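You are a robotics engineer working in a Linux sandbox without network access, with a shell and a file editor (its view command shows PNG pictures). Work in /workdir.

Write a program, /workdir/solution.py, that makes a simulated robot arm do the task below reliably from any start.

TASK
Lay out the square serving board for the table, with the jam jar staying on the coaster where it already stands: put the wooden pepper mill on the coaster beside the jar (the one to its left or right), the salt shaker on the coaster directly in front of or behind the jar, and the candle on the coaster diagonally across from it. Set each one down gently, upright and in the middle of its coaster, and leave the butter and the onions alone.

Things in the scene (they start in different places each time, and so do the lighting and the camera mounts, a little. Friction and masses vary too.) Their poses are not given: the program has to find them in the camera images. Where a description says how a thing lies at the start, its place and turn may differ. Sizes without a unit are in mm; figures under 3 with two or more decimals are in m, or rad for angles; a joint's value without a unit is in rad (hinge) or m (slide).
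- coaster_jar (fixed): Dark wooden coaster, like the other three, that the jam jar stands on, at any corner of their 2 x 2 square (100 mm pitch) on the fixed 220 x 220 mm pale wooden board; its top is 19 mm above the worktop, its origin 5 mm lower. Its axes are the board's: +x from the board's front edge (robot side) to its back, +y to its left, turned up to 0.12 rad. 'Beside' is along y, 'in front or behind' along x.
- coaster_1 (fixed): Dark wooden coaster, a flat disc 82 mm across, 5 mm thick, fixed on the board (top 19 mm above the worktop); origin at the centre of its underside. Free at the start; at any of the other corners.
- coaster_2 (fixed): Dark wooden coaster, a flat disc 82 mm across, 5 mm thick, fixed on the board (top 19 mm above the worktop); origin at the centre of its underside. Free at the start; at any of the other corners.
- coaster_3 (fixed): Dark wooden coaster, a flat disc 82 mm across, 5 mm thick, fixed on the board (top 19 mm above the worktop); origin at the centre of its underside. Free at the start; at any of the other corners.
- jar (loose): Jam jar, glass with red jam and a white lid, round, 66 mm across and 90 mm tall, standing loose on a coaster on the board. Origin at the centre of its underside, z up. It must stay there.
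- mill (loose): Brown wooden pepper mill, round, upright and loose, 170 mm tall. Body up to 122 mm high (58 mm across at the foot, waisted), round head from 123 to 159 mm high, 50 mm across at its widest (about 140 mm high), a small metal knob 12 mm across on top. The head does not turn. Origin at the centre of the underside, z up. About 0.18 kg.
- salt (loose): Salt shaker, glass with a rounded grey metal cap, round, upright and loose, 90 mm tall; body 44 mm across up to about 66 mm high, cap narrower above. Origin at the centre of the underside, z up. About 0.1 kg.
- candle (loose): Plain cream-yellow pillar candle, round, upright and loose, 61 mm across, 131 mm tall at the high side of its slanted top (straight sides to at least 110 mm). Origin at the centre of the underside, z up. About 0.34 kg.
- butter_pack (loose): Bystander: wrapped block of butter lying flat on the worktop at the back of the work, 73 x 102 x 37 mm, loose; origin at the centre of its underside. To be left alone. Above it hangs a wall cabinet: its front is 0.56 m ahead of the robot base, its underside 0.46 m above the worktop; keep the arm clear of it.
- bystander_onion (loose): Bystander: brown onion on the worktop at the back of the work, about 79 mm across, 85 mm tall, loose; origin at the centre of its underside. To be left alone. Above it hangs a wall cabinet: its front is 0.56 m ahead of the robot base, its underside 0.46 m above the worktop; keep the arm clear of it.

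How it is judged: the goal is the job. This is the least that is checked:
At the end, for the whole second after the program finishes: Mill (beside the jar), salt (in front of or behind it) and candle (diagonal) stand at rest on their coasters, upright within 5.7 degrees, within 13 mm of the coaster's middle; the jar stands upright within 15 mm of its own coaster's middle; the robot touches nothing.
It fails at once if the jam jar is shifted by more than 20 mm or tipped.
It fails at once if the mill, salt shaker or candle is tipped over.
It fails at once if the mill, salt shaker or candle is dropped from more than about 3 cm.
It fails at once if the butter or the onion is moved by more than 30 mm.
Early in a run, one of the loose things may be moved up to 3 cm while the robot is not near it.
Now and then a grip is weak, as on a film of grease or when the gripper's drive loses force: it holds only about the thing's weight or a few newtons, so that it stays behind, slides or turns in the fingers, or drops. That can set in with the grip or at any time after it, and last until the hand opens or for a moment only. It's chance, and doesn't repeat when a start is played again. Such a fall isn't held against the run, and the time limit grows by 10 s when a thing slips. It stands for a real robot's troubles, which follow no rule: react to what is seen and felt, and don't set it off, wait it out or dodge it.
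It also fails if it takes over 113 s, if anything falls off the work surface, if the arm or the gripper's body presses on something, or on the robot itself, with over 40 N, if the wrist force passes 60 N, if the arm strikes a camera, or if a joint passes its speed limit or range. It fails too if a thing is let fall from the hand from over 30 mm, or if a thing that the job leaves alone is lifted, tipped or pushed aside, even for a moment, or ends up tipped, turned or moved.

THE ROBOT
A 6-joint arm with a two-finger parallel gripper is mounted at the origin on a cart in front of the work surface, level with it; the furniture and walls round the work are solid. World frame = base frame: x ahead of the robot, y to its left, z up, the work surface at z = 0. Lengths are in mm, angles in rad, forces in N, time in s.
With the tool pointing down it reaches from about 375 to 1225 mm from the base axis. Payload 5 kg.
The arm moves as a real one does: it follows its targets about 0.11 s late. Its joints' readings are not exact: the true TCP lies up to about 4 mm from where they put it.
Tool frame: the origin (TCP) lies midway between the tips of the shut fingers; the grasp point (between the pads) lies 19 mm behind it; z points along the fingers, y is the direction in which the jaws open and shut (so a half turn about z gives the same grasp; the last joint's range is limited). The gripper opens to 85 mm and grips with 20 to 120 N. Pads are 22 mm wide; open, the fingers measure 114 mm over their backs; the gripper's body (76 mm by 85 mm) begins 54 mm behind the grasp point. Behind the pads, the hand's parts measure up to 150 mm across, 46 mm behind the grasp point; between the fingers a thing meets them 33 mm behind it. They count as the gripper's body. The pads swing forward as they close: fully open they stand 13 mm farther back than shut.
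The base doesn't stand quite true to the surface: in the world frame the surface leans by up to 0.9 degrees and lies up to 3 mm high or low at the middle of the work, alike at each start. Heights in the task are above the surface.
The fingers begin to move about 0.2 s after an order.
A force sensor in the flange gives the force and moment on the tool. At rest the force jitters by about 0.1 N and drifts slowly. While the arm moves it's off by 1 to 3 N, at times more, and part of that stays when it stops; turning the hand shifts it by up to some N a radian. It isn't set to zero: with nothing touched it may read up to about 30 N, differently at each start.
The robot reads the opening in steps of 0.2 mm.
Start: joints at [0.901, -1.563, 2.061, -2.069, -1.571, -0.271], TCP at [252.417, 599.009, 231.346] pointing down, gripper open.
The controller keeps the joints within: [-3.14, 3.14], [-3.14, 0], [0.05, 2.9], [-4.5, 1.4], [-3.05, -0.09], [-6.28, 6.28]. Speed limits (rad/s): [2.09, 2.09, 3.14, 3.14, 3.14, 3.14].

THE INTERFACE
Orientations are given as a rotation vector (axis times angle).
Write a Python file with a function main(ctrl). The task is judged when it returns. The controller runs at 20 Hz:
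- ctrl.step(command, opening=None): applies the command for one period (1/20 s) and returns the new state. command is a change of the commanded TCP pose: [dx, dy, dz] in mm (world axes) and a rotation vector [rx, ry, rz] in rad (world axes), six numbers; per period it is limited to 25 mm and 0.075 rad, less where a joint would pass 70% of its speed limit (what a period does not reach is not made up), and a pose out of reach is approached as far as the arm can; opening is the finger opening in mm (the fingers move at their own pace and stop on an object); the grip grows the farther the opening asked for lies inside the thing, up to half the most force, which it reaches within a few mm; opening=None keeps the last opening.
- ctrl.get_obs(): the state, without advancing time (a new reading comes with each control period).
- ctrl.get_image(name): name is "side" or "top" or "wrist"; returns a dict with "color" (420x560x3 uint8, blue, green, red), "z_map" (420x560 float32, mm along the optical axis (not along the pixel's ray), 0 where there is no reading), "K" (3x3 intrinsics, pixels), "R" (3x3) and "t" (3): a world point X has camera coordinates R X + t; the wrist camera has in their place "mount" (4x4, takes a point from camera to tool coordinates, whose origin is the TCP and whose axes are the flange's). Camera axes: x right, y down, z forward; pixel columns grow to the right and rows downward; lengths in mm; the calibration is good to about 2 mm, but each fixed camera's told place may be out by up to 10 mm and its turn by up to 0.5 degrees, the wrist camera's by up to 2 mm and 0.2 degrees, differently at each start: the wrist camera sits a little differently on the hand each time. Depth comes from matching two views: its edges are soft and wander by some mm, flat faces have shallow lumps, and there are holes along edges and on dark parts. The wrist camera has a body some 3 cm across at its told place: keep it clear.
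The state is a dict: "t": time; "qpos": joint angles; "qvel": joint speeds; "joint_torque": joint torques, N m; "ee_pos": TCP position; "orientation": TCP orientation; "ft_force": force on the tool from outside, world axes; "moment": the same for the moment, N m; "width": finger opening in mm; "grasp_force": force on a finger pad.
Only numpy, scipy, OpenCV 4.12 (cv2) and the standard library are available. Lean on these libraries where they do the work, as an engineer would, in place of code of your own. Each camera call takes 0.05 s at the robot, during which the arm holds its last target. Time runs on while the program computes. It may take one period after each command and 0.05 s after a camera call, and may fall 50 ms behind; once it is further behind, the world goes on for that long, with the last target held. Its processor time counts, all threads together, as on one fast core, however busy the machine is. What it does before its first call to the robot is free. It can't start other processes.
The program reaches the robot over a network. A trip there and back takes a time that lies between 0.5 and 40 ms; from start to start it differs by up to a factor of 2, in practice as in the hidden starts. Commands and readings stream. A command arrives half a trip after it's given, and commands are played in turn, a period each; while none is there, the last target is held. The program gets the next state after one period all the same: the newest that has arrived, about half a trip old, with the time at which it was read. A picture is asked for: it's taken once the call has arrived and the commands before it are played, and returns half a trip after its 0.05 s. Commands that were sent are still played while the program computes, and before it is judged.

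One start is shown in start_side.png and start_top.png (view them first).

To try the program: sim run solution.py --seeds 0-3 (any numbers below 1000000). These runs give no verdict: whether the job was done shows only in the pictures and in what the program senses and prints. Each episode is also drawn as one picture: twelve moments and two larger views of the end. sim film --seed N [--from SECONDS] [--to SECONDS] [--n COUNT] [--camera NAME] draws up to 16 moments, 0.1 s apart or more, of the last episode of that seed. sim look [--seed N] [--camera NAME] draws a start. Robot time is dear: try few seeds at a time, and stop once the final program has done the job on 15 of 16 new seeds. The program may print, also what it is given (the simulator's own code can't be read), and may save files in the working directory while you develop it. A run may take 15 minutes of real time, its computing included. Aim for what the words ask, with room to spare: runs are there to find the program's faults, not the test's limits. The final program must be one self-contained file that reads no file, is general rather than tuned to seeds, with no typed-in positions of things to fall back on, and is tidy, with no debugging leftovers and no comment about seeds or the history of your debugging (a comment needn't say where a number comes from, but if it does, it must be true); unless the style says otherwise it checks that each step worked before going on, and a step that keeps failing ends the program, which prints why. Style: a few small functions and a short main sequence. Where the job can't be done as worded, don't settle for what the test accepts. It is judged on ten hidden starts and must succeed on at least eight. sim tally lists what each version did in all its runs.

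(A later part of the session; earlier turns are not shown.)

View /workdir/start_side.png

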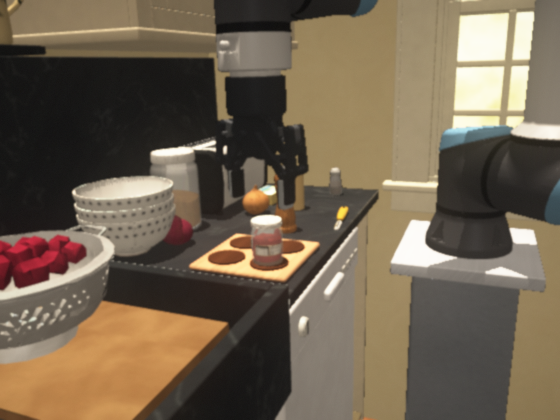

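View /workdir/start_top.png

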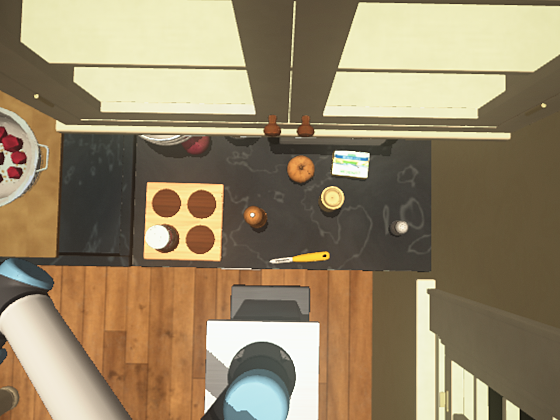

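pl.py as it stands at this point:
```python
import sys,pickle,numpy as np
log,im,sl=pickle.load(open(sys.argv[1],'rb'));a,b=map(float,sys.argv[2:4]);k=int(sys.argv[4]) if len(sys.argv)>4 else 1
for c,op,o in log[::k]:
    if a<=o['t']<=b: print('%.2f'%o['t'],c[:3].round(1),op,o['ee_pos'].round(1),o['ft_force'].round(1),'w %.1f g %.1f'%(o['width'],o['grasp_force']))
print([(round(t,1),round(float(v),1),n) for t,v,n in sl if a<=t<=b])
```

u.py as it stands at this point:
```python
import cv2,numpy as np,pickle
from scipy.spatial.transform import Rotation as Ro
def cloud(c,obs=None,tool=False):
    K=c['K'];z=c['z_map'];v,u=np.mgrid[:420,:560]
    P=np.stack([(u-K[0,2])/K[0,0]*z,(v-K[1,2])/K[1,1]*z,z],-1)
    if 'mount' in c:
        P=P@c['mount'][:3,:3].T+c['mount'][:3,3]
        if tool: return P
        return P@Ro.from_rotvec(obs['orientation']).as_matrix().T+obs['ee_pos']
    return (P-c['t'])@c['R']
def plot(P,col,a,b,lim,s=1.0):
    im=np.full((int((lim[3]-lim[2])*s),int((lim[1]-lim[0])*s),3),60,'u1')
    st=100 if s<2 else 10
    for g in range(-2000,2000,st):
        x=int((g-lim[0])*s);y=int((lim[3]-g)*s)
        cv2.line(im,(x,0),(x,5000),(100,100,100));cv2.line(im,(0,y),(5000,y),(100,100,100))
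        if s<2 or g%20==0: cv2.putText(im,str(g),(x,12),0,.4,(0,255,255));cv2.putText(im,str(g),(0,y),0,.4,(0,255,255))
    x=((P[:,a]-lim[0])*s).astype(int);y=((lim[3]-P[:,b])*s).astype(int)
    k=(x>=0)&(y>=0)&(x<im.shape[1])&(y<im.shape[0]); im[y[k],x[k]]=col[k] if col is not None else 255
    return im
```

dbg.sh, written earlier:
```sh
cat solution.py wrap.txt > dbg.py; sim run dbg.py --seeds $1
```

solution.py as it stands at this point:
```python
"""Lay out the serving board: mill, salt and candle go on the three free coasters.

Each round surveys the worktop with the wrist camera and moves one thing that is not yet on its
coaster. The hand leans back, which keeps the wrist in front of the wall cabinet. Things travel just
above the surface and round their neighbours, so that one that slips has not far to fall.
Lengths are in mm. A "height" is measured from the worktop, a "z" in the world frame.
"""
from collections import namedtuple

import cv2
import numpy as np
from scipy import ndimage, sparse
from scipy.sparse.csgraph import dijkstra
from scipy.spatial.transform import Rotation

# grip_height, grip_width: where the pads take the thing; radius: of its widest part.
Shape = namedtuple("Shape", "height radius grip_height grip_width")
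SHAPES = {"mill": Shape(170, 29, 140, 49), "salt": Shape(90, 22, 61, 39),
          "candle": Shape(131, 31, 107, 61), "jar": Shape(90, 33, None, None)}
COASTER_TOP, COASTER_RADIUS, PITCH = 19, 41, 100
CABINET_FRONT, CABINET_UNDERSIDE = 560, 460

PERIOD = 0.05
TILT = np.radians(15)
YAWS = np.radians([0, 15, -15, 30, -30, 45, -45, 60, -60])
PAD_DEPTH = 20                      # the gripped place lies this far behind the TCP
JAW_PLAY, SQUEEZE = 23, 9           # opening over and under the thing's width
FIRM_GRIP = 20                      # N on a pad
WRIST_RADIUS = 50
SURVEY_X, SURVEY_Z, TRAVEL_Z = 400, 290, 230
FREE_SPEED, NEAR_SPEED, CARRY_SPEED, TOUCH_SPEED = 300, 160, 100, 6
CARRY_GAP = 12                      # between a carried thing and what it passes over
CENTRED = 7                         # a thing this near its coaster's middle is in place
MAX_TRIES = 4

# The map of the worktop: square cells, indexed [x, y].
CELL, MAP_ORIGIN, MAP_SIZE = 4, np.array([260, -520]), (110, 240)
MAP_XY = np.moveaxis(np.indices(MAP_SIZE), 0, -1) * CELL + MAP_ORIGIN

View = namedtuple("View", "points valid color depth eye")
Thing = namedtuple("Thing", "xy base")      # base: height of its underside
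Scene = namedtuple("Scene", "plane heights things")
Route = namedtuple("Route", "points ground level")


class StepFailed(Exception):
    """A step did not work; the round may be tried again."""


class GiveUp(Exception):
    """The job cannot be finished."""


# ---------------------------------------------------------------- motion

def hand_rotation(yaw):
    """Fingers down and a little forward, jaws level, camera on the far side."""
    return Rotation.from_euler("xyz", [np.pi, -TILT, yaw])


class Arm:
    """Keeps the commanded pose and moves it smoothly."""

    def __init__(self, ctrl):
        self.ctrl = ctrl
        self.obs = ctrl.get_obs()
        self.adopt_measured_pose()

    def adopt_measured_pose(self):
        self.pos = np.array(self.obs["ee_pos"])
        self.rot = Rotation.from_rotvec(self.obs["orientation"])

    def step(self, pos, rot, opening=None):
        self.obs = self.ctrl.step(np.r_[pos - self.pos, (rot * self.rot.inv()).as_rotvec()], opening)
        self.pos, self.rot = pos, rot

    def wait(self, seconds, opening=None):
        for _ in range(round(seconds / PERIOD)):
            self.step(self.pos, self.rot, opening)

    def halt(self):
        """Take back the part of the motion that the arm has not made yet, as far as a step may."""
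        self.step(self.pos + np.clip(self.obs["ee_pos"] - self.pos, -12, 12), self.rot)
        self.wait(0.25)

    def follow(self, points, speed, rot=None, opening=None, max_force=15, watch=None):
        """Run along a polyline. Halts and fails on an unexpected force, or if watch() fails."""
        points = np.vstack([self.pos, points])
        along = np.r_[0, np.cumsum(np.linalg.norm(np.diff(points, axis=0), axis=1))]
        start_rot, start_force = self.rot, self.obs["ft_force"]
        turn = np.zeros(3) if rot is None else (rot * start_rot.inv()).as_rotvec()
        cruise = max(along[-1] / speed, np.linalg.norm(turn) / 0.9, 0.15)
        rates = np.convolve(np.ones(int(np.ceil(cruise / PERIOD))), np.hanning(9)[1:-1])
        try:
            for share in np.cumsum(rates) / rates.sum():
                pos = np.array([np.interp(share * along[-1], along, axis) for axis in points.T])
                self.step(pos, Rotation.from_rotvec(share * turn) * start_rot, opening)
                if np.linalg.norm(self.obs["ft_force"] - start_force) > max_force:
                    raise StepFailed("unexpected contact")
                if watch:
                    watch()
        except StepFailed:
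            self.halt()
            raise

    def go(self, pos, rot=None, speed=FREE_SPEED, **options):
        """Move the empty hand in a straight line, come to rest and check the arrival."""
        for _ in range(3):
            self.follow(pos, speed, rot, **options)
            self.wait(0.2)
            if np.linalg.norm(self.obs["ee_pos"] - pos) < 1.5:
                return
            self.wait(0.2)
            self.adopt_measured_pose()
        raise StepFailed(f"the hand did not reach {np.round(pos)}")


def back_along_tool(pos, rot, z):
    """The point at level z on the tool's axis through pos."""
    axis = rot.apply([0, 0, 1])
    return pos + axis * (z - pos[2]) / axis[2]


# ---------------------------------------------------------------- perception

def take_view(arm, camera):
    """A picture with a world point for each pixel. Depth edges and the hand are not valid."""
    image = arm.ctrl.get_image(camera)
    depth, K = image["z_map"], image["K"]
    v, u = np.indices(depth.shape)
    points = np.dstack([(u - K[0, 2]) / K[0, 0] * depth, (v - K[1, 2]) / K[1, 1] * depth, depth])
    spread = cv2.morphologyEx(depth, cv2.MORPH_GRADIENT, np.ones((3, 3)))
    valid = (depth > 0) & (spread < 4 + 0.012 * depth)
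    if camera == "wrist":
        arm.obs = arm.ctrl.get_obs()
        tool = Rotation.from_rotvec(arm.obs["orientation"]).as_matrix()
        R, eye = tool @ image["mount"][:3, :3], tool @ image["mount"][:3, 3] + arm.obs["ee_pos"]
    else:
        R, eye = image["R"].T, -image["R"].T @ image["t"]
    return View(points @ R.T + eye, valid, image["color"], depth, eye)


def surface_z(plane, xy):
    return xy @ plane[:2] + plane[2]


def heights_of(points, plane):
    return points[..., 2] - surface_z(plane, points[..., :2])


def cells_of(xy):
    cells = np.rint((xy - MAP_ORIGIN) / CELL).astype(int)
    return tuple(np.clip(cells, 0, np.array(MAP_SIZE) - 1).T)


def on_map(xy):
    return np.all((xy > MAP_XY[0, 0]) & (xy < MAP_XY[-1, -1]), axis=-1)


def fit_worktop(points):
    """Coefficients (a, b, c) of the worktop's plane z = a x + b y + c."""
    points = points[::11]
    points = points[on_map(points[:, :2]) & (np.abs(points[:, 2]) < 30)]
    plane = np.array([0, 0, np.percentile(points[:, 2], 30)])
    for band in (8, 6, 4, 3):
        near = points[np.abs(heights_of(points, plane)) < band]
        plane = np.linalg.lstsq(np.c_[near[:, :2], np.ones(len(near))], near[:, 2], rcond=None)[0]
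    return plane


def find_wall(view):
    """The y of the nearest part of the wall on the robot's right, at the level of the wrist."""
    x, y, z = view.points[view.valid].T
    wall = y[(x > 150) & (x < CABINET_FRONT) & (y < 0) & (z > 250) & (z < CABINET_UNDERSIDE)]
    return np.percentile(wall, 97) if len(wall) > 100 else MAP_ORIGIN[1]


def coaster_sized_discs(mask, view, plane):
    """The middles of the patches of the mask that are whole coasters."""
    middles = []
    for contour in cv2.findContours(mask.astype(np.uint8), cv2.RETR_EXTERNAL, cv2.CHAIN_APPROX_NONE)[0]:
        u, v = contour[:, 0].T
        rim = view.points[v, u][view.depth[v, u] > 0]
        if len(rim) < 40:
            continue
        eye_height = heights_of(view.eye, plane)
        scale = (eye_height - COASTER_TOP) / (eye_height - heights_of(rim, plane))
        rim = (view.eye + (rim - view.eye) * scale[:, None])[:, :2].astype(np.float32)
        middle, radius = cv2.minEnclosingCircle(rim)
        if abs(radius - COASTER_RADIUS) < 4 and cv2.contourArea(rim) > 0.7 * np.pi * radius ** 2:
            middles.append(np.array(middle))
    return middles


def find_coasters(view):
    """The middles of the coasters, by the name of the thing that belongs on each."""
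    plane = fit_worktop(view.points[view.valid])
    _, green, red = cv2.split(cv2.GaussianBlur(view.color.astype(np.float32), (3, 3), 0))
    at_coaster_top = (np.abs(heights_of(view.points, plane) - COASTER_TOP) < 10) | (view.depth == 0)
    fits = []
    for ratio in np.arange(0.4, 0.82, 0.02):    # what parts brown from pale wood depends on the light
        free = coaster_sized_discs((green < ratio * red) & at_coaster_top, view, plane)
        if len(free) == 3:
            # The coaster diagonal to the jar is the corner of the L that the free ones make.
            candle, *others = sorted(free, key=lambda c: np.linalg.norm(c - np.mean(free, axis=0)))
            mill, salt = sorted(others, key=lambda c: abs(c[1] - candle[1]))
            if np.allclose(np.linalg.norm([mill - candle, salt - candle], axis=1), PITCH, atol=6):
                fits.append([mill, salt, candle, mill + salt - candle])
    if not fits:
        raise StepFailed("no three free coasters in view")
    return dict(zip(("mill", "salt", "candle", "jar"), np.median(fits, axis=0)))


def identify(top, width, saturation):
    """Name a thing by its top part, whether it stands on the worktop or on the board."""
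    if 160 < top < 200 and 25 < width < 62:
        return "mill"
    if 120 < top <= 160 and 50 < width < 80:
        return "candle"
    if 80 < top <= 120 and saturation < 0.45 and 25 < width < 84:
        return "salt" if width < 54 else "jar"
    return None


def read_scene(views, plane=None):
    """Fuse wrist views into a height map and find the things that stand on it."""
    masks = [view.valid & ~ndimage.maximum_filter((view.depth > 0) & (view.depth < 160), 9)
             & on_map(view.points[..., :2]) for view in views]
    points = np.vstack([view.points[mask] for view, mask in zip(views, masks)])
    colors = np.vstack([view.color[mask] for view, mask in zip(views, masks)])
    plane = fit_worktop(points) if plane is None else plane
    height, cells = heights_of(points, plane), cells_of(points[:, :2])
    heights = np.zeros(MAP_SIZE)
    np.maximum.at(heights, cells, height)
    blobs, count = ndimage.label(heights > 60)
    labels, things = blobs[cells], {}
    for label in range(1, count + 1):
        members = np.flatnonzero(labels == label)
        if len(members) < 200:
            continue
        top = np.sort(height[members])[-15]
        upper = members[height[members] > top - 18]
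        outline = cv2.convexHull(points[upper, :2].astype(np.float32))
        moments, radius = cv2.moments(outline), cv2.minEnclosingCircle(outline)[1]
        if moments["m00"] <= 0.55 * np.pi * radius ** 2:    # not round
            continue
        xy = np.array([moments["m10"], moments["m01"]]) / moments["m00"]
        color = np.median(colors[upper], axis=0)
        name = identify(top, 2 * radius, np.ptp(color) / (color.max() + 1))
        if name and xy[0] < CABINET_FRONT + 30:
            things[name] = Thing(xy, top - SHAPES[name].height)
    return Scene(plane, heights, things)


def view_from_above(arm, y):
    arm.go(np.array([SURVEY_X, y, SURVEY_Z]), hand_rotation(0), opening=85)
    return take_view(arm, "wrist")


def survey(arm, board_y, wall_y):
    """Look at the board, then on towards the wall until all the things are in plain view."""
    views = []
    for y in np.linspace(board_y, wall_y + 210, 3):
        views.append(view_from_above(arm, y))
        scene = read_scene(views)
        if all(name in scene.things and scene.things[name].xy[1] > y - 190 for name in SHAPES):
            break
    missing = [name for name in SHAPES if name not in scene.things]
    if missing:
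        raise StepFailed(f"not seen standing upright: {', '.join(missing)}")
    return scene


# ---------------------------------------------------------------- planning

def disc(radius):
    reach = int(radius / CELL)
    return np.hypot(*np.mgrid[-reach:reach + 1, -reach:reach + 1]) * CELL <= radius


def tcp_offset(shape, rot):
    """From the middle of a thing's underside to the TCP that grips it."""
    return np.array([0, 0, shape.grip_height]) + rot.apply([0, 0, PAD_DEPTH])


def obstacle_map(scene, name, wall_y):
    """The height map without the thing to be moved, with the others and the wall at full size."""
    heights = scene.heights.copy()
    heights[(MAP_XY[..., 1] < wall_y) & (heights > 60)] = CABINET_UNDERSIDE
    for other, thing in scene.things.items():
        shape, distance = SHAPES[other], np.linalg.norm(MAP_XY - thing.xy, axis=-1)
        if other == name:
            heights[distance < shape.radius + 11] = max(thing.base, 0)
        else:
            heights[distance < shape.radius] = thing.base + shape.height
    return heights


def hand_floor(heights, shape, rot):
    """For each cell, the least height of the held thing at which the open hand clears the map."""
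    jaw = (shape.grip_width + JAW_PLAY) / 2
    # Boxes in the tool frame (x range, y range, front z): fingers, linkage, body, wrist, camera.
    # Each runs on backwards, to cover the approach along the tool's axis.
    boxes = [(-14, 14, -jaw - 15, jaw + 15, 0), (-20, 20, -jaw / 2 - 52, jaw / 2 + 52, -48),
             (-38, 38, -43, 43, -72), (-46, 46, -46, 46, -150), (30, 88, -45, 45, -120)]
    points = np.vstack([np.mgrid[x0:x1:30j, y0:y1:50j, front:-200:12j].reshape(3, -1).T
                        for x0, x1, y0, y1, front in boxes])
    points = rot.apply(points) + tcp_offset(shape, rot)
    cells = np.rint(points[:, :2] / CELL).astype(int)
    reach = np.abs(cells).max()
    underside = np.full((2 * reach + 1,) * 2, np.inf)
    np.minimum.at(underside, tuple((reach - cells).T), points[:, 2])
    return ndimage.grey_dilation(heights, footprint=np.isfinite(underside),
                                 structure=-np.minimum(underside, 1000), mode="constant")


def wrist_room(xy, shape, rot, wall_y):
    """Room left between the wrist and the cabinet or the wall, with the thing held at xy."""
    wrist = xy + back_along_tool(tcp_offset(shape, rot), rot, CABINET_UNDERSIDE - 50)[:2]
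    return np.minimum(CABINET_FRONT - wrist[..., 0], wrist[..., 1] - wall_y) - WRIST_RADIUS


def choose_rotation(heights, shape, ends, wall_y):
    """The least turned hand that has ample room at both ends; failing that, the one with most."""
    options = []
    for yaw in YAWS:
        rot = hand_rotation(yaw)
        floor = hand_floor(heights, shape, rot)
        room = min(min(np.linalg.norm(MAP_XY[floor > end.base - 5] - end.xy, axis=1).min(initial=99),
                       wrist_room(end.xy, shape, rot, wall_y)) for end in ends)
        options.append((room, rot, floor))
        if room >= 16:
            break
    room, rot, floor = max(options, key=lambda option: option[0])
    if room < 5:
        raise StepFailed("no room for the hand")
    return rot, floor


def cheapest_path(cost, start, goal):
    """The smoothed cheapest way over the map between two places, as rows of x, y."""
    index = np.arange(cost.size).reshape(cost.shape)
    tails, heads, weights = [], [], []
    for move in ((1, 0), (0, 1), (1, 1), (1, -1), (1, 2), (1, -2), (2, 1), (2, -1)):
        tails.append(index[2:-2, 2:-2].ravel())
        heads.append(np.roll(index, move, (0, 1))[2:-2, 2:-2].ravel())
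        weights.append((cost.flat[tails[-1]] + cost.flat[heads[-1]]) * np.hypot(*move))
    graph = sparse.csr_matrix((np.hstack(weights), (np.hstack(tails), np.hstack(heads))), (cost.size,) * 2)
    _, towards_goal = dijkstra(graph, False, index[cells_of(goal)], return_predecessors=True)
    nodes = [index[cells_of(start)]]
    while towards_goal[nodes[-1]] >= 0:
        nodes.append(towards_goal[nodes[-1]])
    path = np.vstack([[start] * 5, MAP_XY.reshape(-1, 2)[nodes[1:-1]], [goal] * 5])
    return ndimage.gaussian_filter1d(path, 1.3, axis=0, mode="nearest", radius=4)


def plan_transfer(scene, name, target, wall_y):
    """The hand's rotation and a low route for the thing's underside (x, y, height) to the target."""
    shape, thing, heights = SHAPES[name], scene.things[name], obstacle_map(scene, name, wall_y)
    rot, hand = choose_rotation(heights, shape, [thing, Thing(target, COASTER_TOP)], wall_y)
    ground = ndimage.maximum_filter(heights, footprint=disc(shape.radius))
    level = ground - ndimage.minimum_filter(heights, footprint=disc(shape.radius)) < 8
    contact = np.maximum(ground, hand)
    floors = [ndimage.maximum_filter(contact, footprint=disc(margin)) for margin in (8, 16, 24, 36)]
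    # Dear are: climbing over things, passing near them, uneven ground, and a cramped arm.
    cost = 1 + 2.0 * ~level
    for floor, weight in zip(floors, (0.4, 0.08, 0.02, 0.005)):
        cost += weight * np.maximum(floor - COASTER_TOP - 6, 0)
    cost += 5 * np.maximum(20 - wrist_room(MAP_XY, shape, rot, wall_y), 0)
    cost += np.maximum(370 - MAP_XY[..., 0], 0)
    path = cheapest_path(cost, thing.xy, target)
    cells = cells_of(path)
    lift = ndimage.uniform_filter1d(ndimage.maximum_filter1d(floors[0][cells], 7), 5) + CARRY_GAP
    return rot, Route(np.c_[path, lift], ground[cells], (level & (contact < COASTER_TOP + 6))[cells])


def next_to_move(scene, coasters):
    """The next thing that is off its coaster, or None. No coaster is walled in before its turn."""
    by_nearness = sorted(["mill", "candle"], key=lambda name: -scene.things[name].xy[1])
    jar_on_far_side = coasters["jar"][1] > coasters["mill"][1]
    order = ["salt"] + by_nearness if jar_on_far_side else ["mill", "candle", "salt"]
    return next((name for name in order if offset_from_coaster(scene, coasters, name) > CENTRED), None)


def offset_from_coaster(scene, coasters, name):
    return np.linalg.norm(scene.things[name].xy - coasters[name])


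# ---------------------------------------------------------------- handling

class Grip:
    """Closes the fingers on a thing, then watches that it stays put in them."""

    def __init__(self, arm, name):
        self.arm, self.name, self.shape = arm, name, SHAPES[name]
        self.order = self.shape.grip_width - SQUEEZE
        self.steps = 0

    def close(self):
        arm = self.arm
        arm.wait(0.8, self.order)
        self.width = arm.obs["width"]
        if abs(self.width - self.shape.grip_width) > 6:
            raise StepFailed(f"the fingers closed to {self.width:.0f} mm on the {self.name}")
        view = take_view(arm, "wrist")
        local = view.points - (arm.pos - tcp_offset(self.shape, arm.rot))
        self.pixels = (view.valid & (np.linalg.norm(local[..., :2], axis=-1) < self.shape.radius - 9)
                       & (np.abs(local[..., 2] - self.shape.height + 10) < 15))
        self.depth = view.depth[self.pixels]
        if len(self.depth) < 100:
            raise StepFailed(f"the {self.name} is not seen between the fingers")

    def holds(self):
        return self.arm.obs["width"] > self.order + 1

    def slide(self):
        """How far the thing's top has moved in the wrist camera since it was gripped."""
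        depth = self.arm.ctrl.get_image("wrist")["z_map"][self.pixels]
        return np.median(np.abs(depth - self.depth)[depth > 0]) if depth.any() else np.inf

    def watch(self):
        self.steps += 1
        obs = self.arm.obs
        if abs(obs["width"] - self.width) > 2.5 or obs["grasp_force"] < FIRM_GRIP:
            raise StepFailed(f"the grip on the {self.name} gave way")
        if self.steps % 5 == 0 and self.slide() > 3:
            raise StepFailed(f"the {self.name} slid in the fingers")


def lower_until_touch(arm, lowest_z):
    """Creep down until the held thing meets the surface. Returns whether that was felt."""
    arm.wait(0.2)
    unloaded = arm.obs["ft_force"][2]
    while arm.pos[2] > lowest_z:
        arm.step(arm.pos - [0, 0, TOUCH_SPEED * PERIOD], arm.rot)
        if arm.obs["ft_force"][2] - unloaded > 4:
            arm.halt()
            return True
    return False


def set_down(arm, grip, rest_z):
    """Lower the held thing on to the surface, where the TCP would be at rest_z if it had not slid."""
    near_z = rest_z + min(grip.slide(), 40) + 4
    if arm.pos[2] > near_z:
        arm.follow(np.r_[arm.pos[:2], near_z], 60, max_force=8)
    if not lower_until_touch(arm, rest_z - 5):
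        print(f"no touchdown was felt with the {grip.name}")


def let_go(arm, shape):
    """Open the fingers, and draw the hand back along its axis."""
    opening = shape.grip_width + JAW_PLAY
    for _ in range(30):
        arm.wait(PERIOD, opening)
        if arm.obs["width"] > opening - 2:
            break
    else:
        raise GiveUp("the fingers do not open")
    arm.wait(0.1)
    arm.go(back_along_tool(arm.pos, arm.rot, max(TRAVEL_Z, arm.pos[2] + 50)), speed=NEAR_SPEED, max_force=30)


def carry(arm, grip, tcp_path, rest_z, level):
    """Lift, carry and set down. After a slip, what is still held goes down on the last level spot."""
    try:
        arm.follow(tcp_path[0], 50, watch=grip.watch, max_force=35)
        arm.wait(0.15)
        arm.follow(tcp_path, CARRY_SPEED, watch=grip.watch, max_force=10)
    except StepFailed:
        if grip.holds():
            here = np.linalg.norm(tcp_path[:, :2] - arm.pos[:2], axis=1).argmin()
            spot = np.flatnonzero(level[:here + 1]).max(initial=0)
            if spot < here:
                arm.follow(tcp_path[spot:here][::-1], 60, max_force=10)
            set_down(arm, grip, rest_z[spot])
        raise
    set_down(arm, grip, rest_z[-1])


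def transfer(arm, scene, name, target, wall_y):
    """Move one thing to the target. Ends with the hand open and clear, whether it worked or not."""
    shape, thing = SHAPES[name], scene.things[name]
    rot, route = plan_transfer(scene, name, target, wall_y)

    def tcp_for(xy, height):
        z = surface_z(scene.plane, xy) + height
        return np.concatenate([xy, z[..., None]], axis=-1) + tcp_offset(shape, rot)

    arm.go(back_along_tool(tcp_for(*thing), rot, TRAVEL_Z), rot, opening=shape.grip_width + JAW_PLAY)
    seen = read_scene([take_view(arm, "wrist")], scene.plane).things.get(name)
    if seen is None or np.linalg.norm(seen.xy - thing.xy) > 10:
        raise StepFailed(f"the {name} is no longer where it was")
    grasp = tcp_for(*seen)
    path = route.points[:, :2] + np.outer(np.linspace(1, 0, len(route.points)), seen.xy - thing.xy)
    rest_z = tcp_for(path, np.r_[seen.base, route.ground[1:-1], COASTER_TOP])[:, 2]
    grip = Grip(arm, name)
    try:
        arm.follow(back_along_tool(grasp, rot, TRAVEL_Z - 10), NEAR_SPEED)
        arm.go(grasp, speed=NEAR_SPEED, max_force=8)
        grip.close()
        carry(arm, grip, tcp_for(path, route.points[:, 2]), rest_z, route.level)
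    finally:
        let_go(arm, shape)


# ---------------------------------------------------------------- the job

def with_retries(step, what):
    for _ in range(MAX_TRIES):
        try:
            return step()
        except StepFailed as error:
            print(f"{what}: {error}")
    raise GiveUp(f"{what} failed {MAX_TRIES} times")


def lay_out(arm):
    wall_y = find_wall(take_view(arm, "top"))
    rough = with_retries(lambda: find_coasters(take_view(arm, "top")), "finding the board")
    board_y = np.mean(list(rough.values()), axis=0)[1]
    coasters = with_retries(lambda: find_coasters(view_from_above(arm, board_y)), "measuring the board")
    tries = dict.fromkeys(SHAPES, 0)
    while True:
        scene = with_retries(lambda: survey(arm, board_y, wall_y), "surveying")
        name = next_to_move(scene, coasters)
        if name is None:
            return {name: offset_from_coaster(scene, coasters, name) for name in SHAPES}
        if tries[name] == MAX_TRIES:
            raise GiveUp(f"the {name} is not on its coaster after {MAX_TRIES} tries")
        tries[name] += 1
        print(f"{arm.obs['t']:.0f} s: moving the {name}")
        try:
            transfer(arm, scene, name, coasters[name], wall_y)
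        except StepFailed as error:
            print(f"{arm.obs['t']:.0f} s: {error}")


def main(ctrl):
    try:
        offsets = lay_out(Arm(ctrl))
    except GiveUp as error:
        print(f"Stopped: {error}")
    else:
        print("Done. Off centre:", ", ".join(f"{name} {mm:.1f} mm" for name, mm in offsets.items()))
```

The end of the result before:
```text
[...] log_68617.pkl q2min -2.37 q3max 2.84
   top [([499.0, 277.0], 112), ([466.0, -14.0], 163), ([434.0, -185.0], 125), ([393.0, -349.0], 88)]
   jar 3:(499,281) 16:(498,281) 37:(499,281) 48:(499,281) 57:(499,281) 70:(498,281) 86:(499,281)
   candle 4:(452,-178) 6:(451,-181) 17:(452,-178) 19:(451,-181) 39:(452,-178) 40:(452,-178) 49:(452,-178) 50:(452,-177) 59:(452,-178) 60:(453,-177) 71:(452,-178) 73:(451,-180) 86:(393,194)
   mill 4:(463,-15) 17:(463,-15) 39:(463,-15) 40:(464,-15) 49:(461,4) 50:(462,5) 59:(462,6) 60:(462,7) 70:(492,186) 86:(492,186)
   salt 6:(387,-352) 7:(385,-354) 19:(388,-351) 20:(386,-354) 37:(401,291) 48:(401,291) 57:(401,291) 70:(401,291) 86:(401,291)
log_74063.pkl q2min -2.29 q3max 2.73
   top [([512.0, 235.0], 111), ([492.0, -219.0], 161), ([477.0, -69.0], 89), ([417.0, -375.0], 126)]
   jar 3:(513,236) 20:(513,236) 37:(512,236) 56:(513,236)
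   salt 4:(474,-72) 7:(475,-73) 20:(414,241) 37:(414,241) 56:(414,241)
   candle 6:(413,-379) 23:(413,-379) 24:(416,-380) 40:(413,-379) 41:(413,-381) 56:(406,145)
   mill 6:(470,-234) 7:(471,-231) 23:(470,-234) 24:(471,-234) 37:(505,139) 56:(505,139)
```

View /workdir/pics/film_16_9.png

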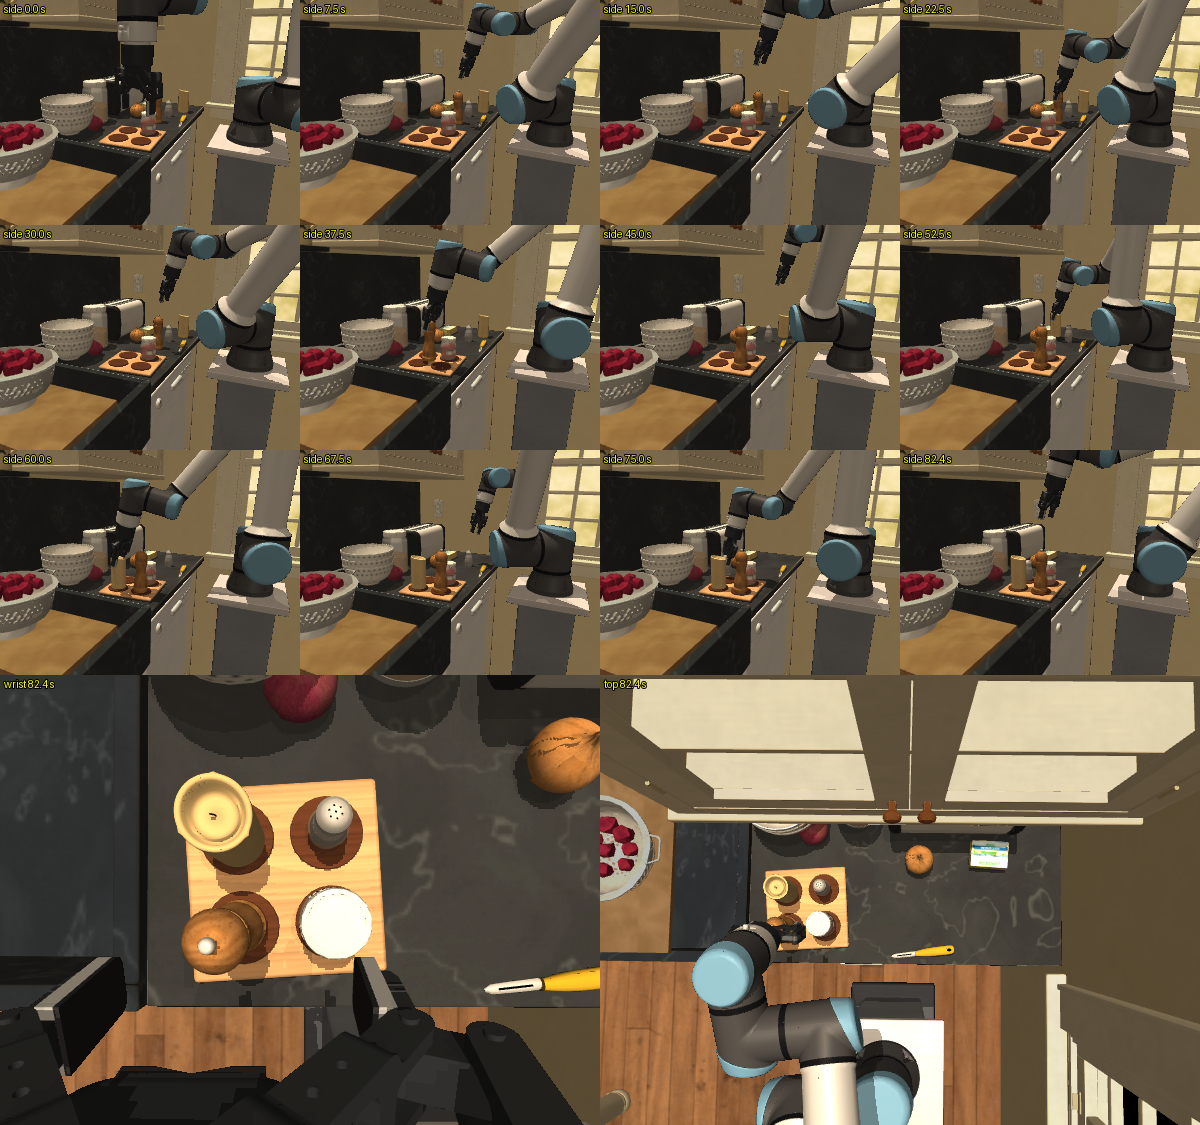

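```bash
cd /workdir; python3 pl.py log_68617.pkl 41.4 43.3 1; sim film --seed 7 --from 42 --to 46.5 --n 12 --camera wrist
cat > fk.py <<'E'
import pickle,glob,numpy as np
for f in sorted(glob.glob('log_*.pkl')):
    log,im,sl=pickle.load(open(f,'rb'));q=np.array([o['qpos'] for _,_,o in log])
    r=612.7*np.cos(q[:,1])+571.55*np.cos(q[:,1]+q[:,2]);z=180.7-612.7*np.sin(q[:,1])-571.55*np.sin(q[:,1]+q[:,2])
    d=np.hypot(np.maximum(r-80,0),np.maximum(z-272,0));i=d.argmin()
    print(f,'wrist1 axis to shoulder corner',d[i].round(),r[i].round(),z[i].round(),log[i][2]['t'],log[i][2]['ee_pos'].round(),'q3',q[:,2].max().round(2))
    if d[i]<75: print(np.array([o['joint_torque'][:4] for _,_,o in log[i-20:i+21:5]]).round(1))
E
python3 fk.py
```

```text
41.44 [0. 0. 0.] 40 [468.7 -15.1 120.9] [  2.4 -13.9   2.4] w 71.9 g 0.0
41.49 [0. 0. 0.] 40 [468.7 -15.1 120.9] [  2.6 -13.7   2.3] w 71.9 g 0.0
41.54 [0. 0. 0.] 40 [468.8 -15.1 120.9] [  2.3 -13.7   2.2] w 71.9 g 0.0
41.59 [0. 0. 0.] 40 [468.8 -15.1 120.9] [  2.2 -13.8   2.2] w 71.9 g 0.0
41.64 [0. 0. 0.] 40 [468.8 -15.1 120.9] [  2.4 -13.6   2.1] w 67.3 g 0.0
41.69 [0. 0. 0.] 40 [468.8 -15.1 120.9] [  2.2 -13.6   2.4] w 60.2 g 0.0
41.74 [0. 0. 0.] 40 [468.8 -15.1 120.9] [  2.3 -13.6   2.3] w 52.8 g 0.0
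41.79 [0. 0. 0.] 40 [468.9 -15.2 121.1] [  3.5 -14.9  16.2] w 46.2 g 60.5
41.84 [0. 0. 0.] 40 [469.2 -15.3 121.5] [  0.7 -13.7  10. ] w 46.0 g 60.4
41.89 [0. 0. 0.] 40 [469.2 -15.3 121.5] [  1.  -14.    9.8] w 46.0 g 60.4
41.94 [0. 0. 0.] 40 [469.2 -15.3 121.4] [  1.6 -14.2   5.3] w 46.0 g 61.7
41.99 [0. 0. 0.] 40 [469.1 -15.3 121.3] [  1.8 -14.8   7. ] w 46.0 g 61.7
42.04 [0. 0. 0.] 40 [469.1 -15.3 121.3] [  1.7 -14.6   7.2] w 46.0 g 61.7
42.09 [0. 0. 0.] 40 [469.  -15.3 121.2] [  2.2 -14.6   4.8] w 46.6 g 41.9
42.14 [0. 0. 0.] 40 [469.  -15.3 121.2] [  2.3 -14.6   4.7] w 46.6 g 38.7
42.19 [0. 0. 0.] 40 [469.  -15.3 121.2] [  2.5 -14.8   4.8] w 46.6 g 38.2
42.30 [0.  0.  0.1] None [469.  -15.3 121.2] [  2.4 -14.6   4.7] w 46.6 g 38.1
42.35 [0.  0.  0.4] None [469.  -15.3 121.2] [  2.3 -14.9   3.9] w 46.6 g 38.1
42.40 [0.  0.  0.8] None [468.9 -15.2 121.3] [  2.4 -14.4   1.5] w 46.6 g 37.8
42.45 [0.  0.  1.4] None [468.7 -15.1 121.5] [  2.2 -14.4   0.8] w 46.6 g 37.0
42.50 [0.  0.  1.9] None [468.7 -15.1 122.3] [  2.6 -14.3   0.6] w 46.6 g 35.0
42.61 [0.  0.  2.2] None [468.7 -15.1 124.8] [  3.4 -13.8   0.4] w 46.6 g 29.4
42.66 [0.  0.  2.2] None [468.7 -15.1 125.8] [  3.  -14.1  -1.2] w 46.6 g 27.9
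42.71 [0.  0.  1.9] None [468.6 -15.  127.3] [  2.8 -13.4  -0.7] w 46.6 g 31.7
42.76 [0.  0.  1.4] None [468.6 -15.  129.2] [  2.5 -13.5   0.1] w 46.4 g 36.9
42.81 [0.  0.  0.8] None [468.7 -15.1 131. ] [  2.7 -13.8  -0.3] w 46.2 g 37.9
42.92 [-0.1  0.  -3. ] None [468.7 -15.1 133.5] [  2.4 -14.    0.1] w 46.2 g 38.1
42.98 [0. 0. 0.] None [468.8 -15.1 133. ] [  2.7 -14.   -0.1] w 46.2 g 38.1
43.02 [0. 0. 0.] None [468.7 -15.1 131.9] [  2.2 -13.7  -0.1] w 46.2 g 38.1
43.08 [0. 0. 0.] None [468.5 -15.  131.2] [  2.8 -13.7   0.4] w 46.2 g 38.1
43.12 [0. 0. 0.] None [468.5 -15.  131. ] [  2.7 -13.6   0.4] w 46.2 g 38.1
43.17 [0. 0. 0.] None [468.5 -15.  130.9] [  2.7 -13.6   0.5] w 46.2 g 38.1
43.28 [ 0.  0. -0.] None [468.5 -15.  130.9] [  2.5 -13.4   0.2] w 46.2 g 38.1
[(42.5, 0.9, 9548), (42.8, 3.7, 9548), (43.2, 3.7, 9548)]
picture: /workdir/pics/part_0_7.png
log_36676.pkl wrist1 axis to shoulder corner 162.0 210.0 369.0 11.5083 [444. -34. 116.] q3 2.67
log_37443.pkl wrist1 axis to shoulder corner 81.0 144.0 322.0 51.3417 [379.  54.  59.] q3 2.81
log_40863.pkl wrist1 axis to shoulder corner 67.0 133.0 312.0 14.8917 [378. -38.  56.] q3 2.83
[[  0.8   5.3 -36.2  -4.9]
 [ -0.3   7.  -36.1  -4.9]
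 [ -1.6  12.8 -35.7  -5.4]
 [  1.5   0.1 -35.5  -4.2]
 [  1.3  10.6 -34.4  -5. ]
 [  0.8   2.9 -32.7  -4.7]
 [  1.6   5.  -32.9  -4.8]
 [  1.6   4.2 -32.4  -4.8]
 [  1.3  -0.5 -32.2  -4.4]]
log_42776.pkl wrist1 axis to shoulder corner 106.0 145.0 355.0 35.1583 [389.  -7. 102.] q3 2.76
log_49440.pkl wrist1 axis to shoulder corner 115.0 162.0 352.0 33.0 [392. -42. 104.] q3 2.75
log_68617.pkl wrist1 axis to shoulder corner 63.0 129.0 311.0 28.7833 [376.   5.  57.] q3 2.84
[[ -2.2  15.3 -35.3  -5.6]
 [  2.9  -1.4 -35.4  -4.1]
 [  0.2   7.6 -34.5  -4.7]
 [  0.2   8.2 -34.4  -4.7]
 [  1.6   7.9 -33.9  -4.8]
 [  0.9   9.2 -33.6  -4.9]
 [  0.4   4.1 -31.6  -4.7]
 [  0.7 -12.  -31.   -3.6]
 [  1.6   7.7 -31.2  -5.2]]
log_74063.pkl wrist1 axis to shoulder corner 132.0 206.0 309.0 12.4333 [441.  17.  58.] q3 2.73
```

View /workdir/pics/part_0_7.png

```bash
cd /workdir; sim film --seed 7 --from 42 --to 48 --n 12 --camera side
```

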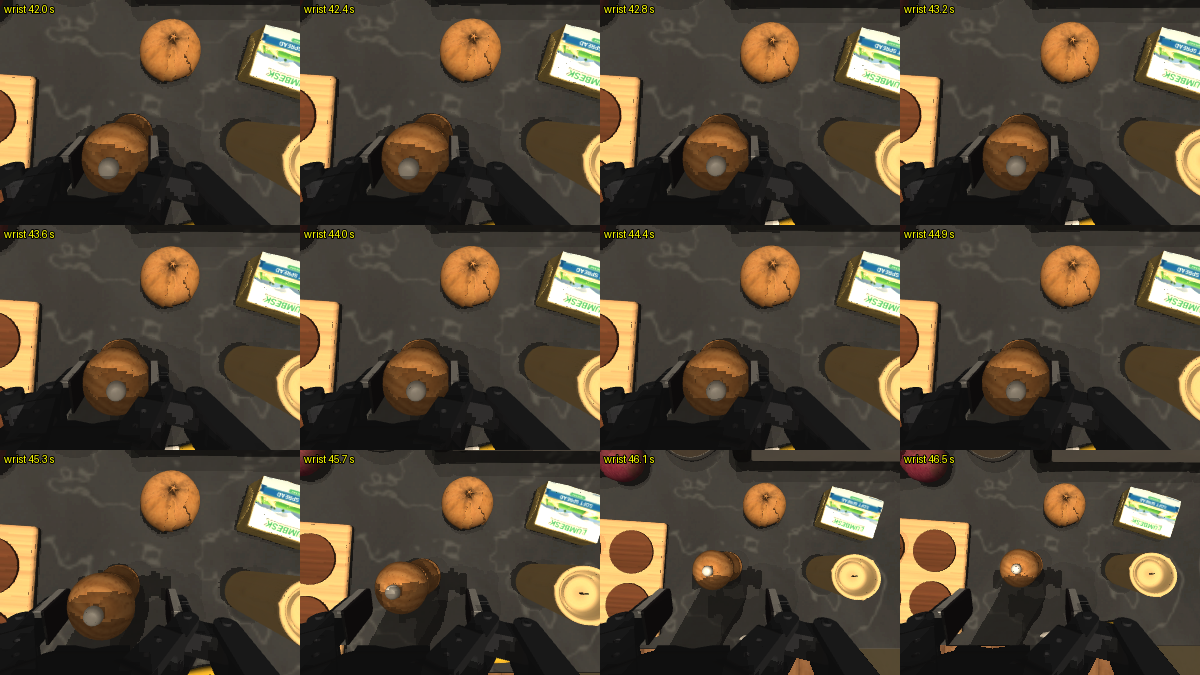

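```text
picture: /workdir/pics/part_1_7.png
```

```bash
cd /workdir; python3 -c "
from u import *
import glob
for f in glob.glob('log_*'):
  log,im,sl=pickle.load(open(f,'rb'));print(f,np.sort([v for t,v,n in sl])[-8:].round(1))
log,im,sl=pickle.load(open('log_68617.pkl','rb'))
out=[]
for cen in ((464,-15),(451,-180),(385,-354)):
  Q=[]
  for n,c,o in im[2:]:
    if o['t']>41 or (cen[0]==385 and o['t']>9): break
    W=cloud(c,o);g=cv2.morphologyEx(c['z_map'],cv2.MORPH_GRADIENT,np.ones((3,3)));r=np.hypot(W[...,0]-cen[0],W[...,1]-cen[1]);k=(c['z_map']>170)&(r<40)&(g<8)
    Q.append(np.c_[r[k],W[...,2][k]])
  out.append(plot(np.vstack(Q),None,0,1,(-5,50,-5,180),5))
cv2.imwrite('m.png',np.hstack(out))
"
```

View /workdir/m.png

```text
log_40863.pkl [0.6 0.6 0.6 0.6 0.6 0.6 0.6 0.6]
log_49440.pkl [0.6 0.6 0.6 0.6 0.6 0.6 0.6 0.6]
log_42776.pkl [2.6 2.6 2.6 2.6 2.6 2.7 2.7 2.7]
log_74063.pkl [0.6 0.6 0.6 0.6 0.6 0.6 0.6 0.6]
log_37443.pkl [0.6 0.6 0.6 0.6 0.6 0.6 0.6 0.6]
log_36676.pkl [0.6 0.6 0.6 0.6 0.6 0.6 0.6 0.6]
log_68617.pkl [0.6 0.6 0.6 0.6 0.6 0.9 3.7 3.7]
```

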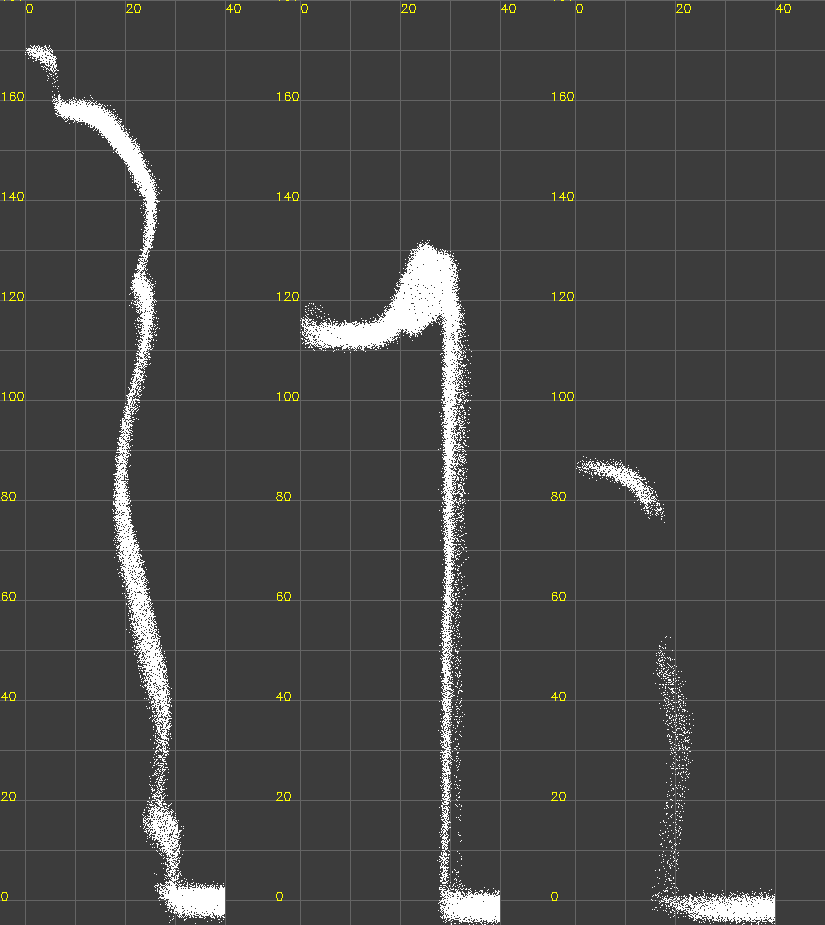

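```bash
cd /workdir; python3 pl.py log_42776.pkl 0 70 1 | awk '/^\[/{print substr($0,1,1800)}' | tr ')' '\n' | awk -F, '{printf "%s:%s ", $2,$3}'; echo
python3 - <<'E'
s=open('solution.py').read()
a=s.index('# grip_height');b=s.index('COASTER_TOP, COASTER_RADIUS')
s=s[:a]+'''# radius: of the widest part; grip_height, grip_width: where the pads take it; tilt: the hand's lean.
# The mill is taken by head and collar together, so that it cannot swing. The salt is held low,
# where more lean would fold the arm too tightly.
Shape = namedtuple("Shape", "height radius grip_height grip_width tilt", defaults=[None] * 3)
SHAPES = {"mill": Shape(170, 29, 129, 49, 0.26), "salt": Shape(90, 22, 61, 39, 0.16),
          "candle": Shape(131, 31, 107, 61, 0.26), "jar": Shape(90, 33)}
'''+s[b:]
s=s.replace("TILT = np.radians(15)\n","SURVEY_TILT = 0.26                  # the wrist camera then looks straight down\n")
s=s.replace("def hand_rotation(yaw):","def hand_rotation(tilt, yaw=0.0):").replace("[np.pi, -TILT, yaw]","[np.pi, -tilt, yaw]")
s=s.replace("hand_rotation(0)","hand_rotation(SURVEY_TILT)").replace("rot = hand_rotation(yaw)","rot = hand_rotation(shape.tilt, yaw)")
s=s.replace("    cost += np.maximum(370 - MAP_XY[..., 0], 0)","    cost += np.maximum(NEAREST_X - MAP_XY[..., 0], 0)")
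s=s.replace("WRIST_RADIUS = 50\n","WRIST_RADIUS = 50\nNEAREST_X = 375                     # the arm's inner reach\n")
s=s.replace("self.slide() > 3","self.slide() > 2").replace("MAX_TRIES = 4","MAX_TRIES = 5")
s=s.replace('''        arm.wait(0.8, self.order)
        self.width = arm.obs["width"]
''','''        arm.wait(0.8, self.order)
        self.width = arm.obs["width"]
''')
s=s.replace('''            raise StepFailed(f"the fingers closed to {self.width:.0f} mm on the {self.name}")
''','''            raise StepFailed(f"the fingers closed to {self.width:.0f} mm on the {self.name}")
        if arm.obs["grasp_force"] < FIRM_GRIP:
            print(f"{arm.obs['t']:.0f} s: the grip on the {self.name} is weak")
            return False
''').replace('''is not seen between the fingers")
''','''is not seen between the fingers")
        return True

    def take(self):
        """Grip firmly; a grip that feels weak is opened and taken again."""
        for _ in range(MAX_TRIES):
            if self.close():
                return
            open_fingers(self.arm, self.shape)
        raise StepFailed(f"no firm grip on the {self.name}")
''').replace("        grip.close()\n","        grip.take()\n").replace('''    def close(self):
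''','''    def close(self):
        """Close the fingers and note how the thing sits in them. Returns whether the grip is firm."""
''')
a=s.index('def let_go');b=s.index('def carry')
s=s[:a]+'''def open_fingers(arm, shape):
    opening = shape.grip_width + JAW_PLAY
    for _ in range(30):
        arm.wait(PERIOD, opening)
        if arm.obs["width"] > opening - 2:
            return
    raise GiveUp("the fingers do not open")


def let_go(arm, shape):
    """Open the fingers, let the thing settle and draw the hand back along its axis."""
    open_fingers(arm, shape)
    arm.wait(0.2)
    arm.go(back_along_tool(arm.pos, arm.rot, max(TRAVEL_Z, arm.pos[2] + 50)), speed=NEAR_SPEED, max_force=30)


'''+s[b:]
open('solution.py','w').write(s)
E
rm log_*; sh dbg.sh 10-15; python3 fk.py
```

```text
 0.6: 9054  (9.8: 0.6  (10.2: 0.6  (10.5: 0.6  (10.8: 0.6  (11.1: 0.6  (11.5: 0.6  (11.8: 0.6  (12.1: 0.6  (12.4: 0.6  (12.7: 0.6  (13.0: 0.6  (13.3: 0.6  (13.6: 0.6  (13.9: 0.6  (14.3: 0.6  (14.6: 0.6  (14.9: 0.6  (15.2: 0.6  (15.5: 0.6  (15.8: 0.6  (16.1: 0.6  (16.4: 0.6  (16.8: 0.6  (17.1: 0.6  (17.4: 0.6  (17.7: 0.6  (17.9: 0.6  (29.6: 0.6  (29.9: 2.6  (30.4: 2.7  (30.7: 2.7  (31.0: 2.6  (31.3: 2.6  (31.6: 2.6  (31.9: 2.6  (32.2: 2.6  (32.6: 2.6  (32.9: 2.6  (33.2: 2.6  (33.5: 2.6  (33.8: 2.6  (34.1: 2.6  (34.4: 2.6  (34.7: 2.6  (35.0: 2.6  (35.4: 2.6  (35.7: 2.6  (36.0: 2.6  (36.3: 2.6  (36.6: 2.6  (36.9: 2.6  (37.2: 2.6  (37.5: 2.6  (37.8: 2.6  (38.2: 2.6  (38.5: 2.6  (38.8: 2.6  (39.1: 2.7  (39.4: 2.6  (39.5: 2.6  (50.1: 0.6  (50.5: 0.6  (50.9: 0.6  (51.2: 0.6  (51.5: 0.6  (51.9: 0.6  (52.2: 0.6  (52.5: 0.6  (52.8: 0.6  (53.1: 0.6  (53.4: 0.6  (53.7: 0.6  (53.9: 0.6 : 
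seed 10: ran (88.55 s, 1.6 s of it while the program computed)
  peaks (forces smoothed over 0.04 s; joint_speed as a share of its limit): {'wrist_N': 11.94, 'joint_speed': 0.46}
  printed:
    6 s: moving the mill
       plan mill [446.1 -69.7] [503.2 258.3] yaw 0.0 maxh 35.0 n 81
    15 s: the mill slid in the fingers
    19 s: moving the mill
       plan mill [449.5 -51.2] [503.2 258.3] yaw 0.0 maxh 34.0 n 78
    37 s: moving the candle
       plan candle [ 443.  -173.3] [404.  266.9] yaw 0.0 maxh 34.0 n 101
    no touchdown was felt with the candle
    46 s: the candle slid in the fingers
    51 s: moving the candle
       plan candle [ 439.3 -174.7] [404.  266.9] yaw 0.0 maxh 34.0 n 103
    69 s: moving the salt
       plan salt [ 412.  -338.4] [395.3 167.7] yaw 45.0 maxh 34.0 n 127
    Done. Off centre: mill 1.1 mm, salt 2.3 mm, candle 1.3 mm, jar 4.2 mm
    /workdir/log_55403.pkl
seed 11: ran (64.8 s, 1.32 s of it while the program computed)
  peaks (forces smoothed over 0.04 s; joint_speed as a share of its limit): {'wrist_N': 15.53, 'joint_speed': 0.46}
  printed:
    6 s: moving the mill
       plan mill [ 426.9 -395.5] [511.4 260.1] yaw -30.0 maxh 35.0 n 149
    29 s: moving the candle
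       plan candle [440.6  32.3] [413.  271.8] yaw 0.0 maxh 35.0 n 62
    45 s: moving the salt
       plan salt [ 438.4 -227. ] [401.1 173.5] yaw 45.0 maxh 35.0 n 97
    50 s: the grip on the salt is weak
    Done. Off centre: mill 1.8 mm, salt 1.9 mm, candle 2.6 mm, jar 0.5 mm
    /workdir/log_53775.pkl
seed 12: ran (44.15 s, 3.09 s of it while the program computed)
  peaks (forces smoothed over 0.04 s; joint_speed as a share of its limit): {'wrist_N': 8.9, 'joint_speed': 0.47}
  printed:
    6 s: moving the mill
       plan mill [ 380.4 -393.6] [409.3 277. ] yaw -30.0 maxh 34.0 n 150
    27 s: moving the candle
    27 s: no room for the hand
    30 s: moving the candle
    30 s: no room for the hand
    33 s: moving the candle
    33 s: no room for the hand
    36 s: moving the candle
    36 s: no room for the hand
    40 s: moving the candle
    40 s: no room for the hand
    Stopped: the candle is not on its coaster after 5 tries
    /workdir/log_63658.pkl
seed 13: ran (73.3 s, 1.41 s of it while the program computed)
  peaks (forces smoothed over 0.04 s; joint_speed as a share of its limit): {'wrist_N': 40.23, 'joint_speed': 0.47}
  printed:
    6 s: moving the salt
       plan salt [ 405.9 -199.2] [516.3 267.6] yaw 0.0 maxh 58.0 n 111
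    13 s: the grip on the salt gave way
    18 s: moving the salt
       plan salt [ 407.4 -201.8] [516.3 267.6] yaw 0.0 maxh 58.0 n 113
    22 s: the grip on the salt is weak
    39 s: moving the mill
       plan mill [439.6 -10.2] [410.8 174.8] yaw 0.0 maxh 34.0 n 49
    54 s: moving the candle
       plan candle [ 440.1 -398.5] [510.2 168.3] yaw -15.0 maxh 35.0 n 130
    Done. Off centre: mill 0.6 mm, salt 3.6 mm, candle 1.5 mm, jar 4.2 mm
    /workdir/log_29979.pkl
seed 14: ran (58.88 s, 0.93 s of it while the program computed)
  peaks (forces smoothed over 0.04 s; joint_speed as a share of its limit): {'wrist_N': 13.69, 'joint_speed': 0.45}
  printed:
    6 s: moving the mill
       plan mill [ 381.4 -287.4] [494.9 260.8] yaw 0.0 maxh 38.0 n 133
    26 s: moving the candle
       plan candle [435.5 -19.6] [396.1 252.2] yaw 0.0 maxh 35.0 n 67
    40 s: moving the salt
       plan salt [ 499.4 -176.7] [404.4 153.4] yaw 45.0 maxh 34.0 n 68
    45 s: the grip on the salt is weak
    Done. Off centre: mill 1.7 mm, salt 2.8 mm, candle 1.2 mm, jar 1.4 mm
    /workdir/log_32470.pkl
seed 15: ran (60.12 s, 0.78 s of it while the program computed)
  peaks (forces smoothed over 0.04 s; joint_speed as a share of its limit): {'wrist_N': 15.63, 'joint_speed': 0.47}
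  printed:
    6 s: moving the salt
       plan salt [439.3 -72.8] [394.7 273.6] yaw 0.0 maxh 34.0 n 84
    10 s: the grip on the salt is weak
    11 s: the grip on the salt is weak
    26 s: moving the mill
       plan mill [ 436.5 -199.7] [501.8 182.1] yaw 0.0 maxh 34.0 n 92
    43 s: moving the candle
       plan candle [ 349.5 -272.2] [402.8 174.6] yaw 0.0 maxh 34.0 n 121
    Done. Off centre: mill 0.4 mm, salt 1.6 mm, candle 1.7 mm, jar 3.2 mm
    /workdir/log_38820.pkl
seed 10 drawn, picture: /workdir/pics/film_22_10.png
seed 11 drawn, picture: /workdir/pics/film_22_11.png
seed 12 drawn, picture: /workdir/pics/film_22_12.png
seed 13 drawn, picture: /workdir/pics/film_22_13.png
seed 14 drawn, picture: /workdir/pics/film_22_14.png
seed 15 drawn, picture: /workdir/pics/film_22_15.png
6 run
log_29979.pkl wrist1 axis to shoulder corner 159.0 199.0 378.0 45.0083 [434.  19. 126.] q3 2.67
log_32470.pkl wrist1 axis to shoulder corner 130.0 177.0 359.0 31.2333 [413.  34. 108.] q3 2.72
log_38820.pkl wrist1 axis to shoulder corner 113.0 155.0 357.0 52.0667 [396.  10. 104.] q3 2.75
log_53775.pkl wrist1 axis to shoulder corner 124.0 146.0 378.0 17.5167 [369.  39. 129.] q3 2.73
log_55403.pkl wrist1 axis to shoulder corner 111.0 155.0 354.0 58.1667 [397.  14. 101.] q3 2.75
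log_63658.pkl wrist1 axis to shoulder corner 133.0 160.0 379.0 15.2167 [389. -62. 130.] q3 2.71
```

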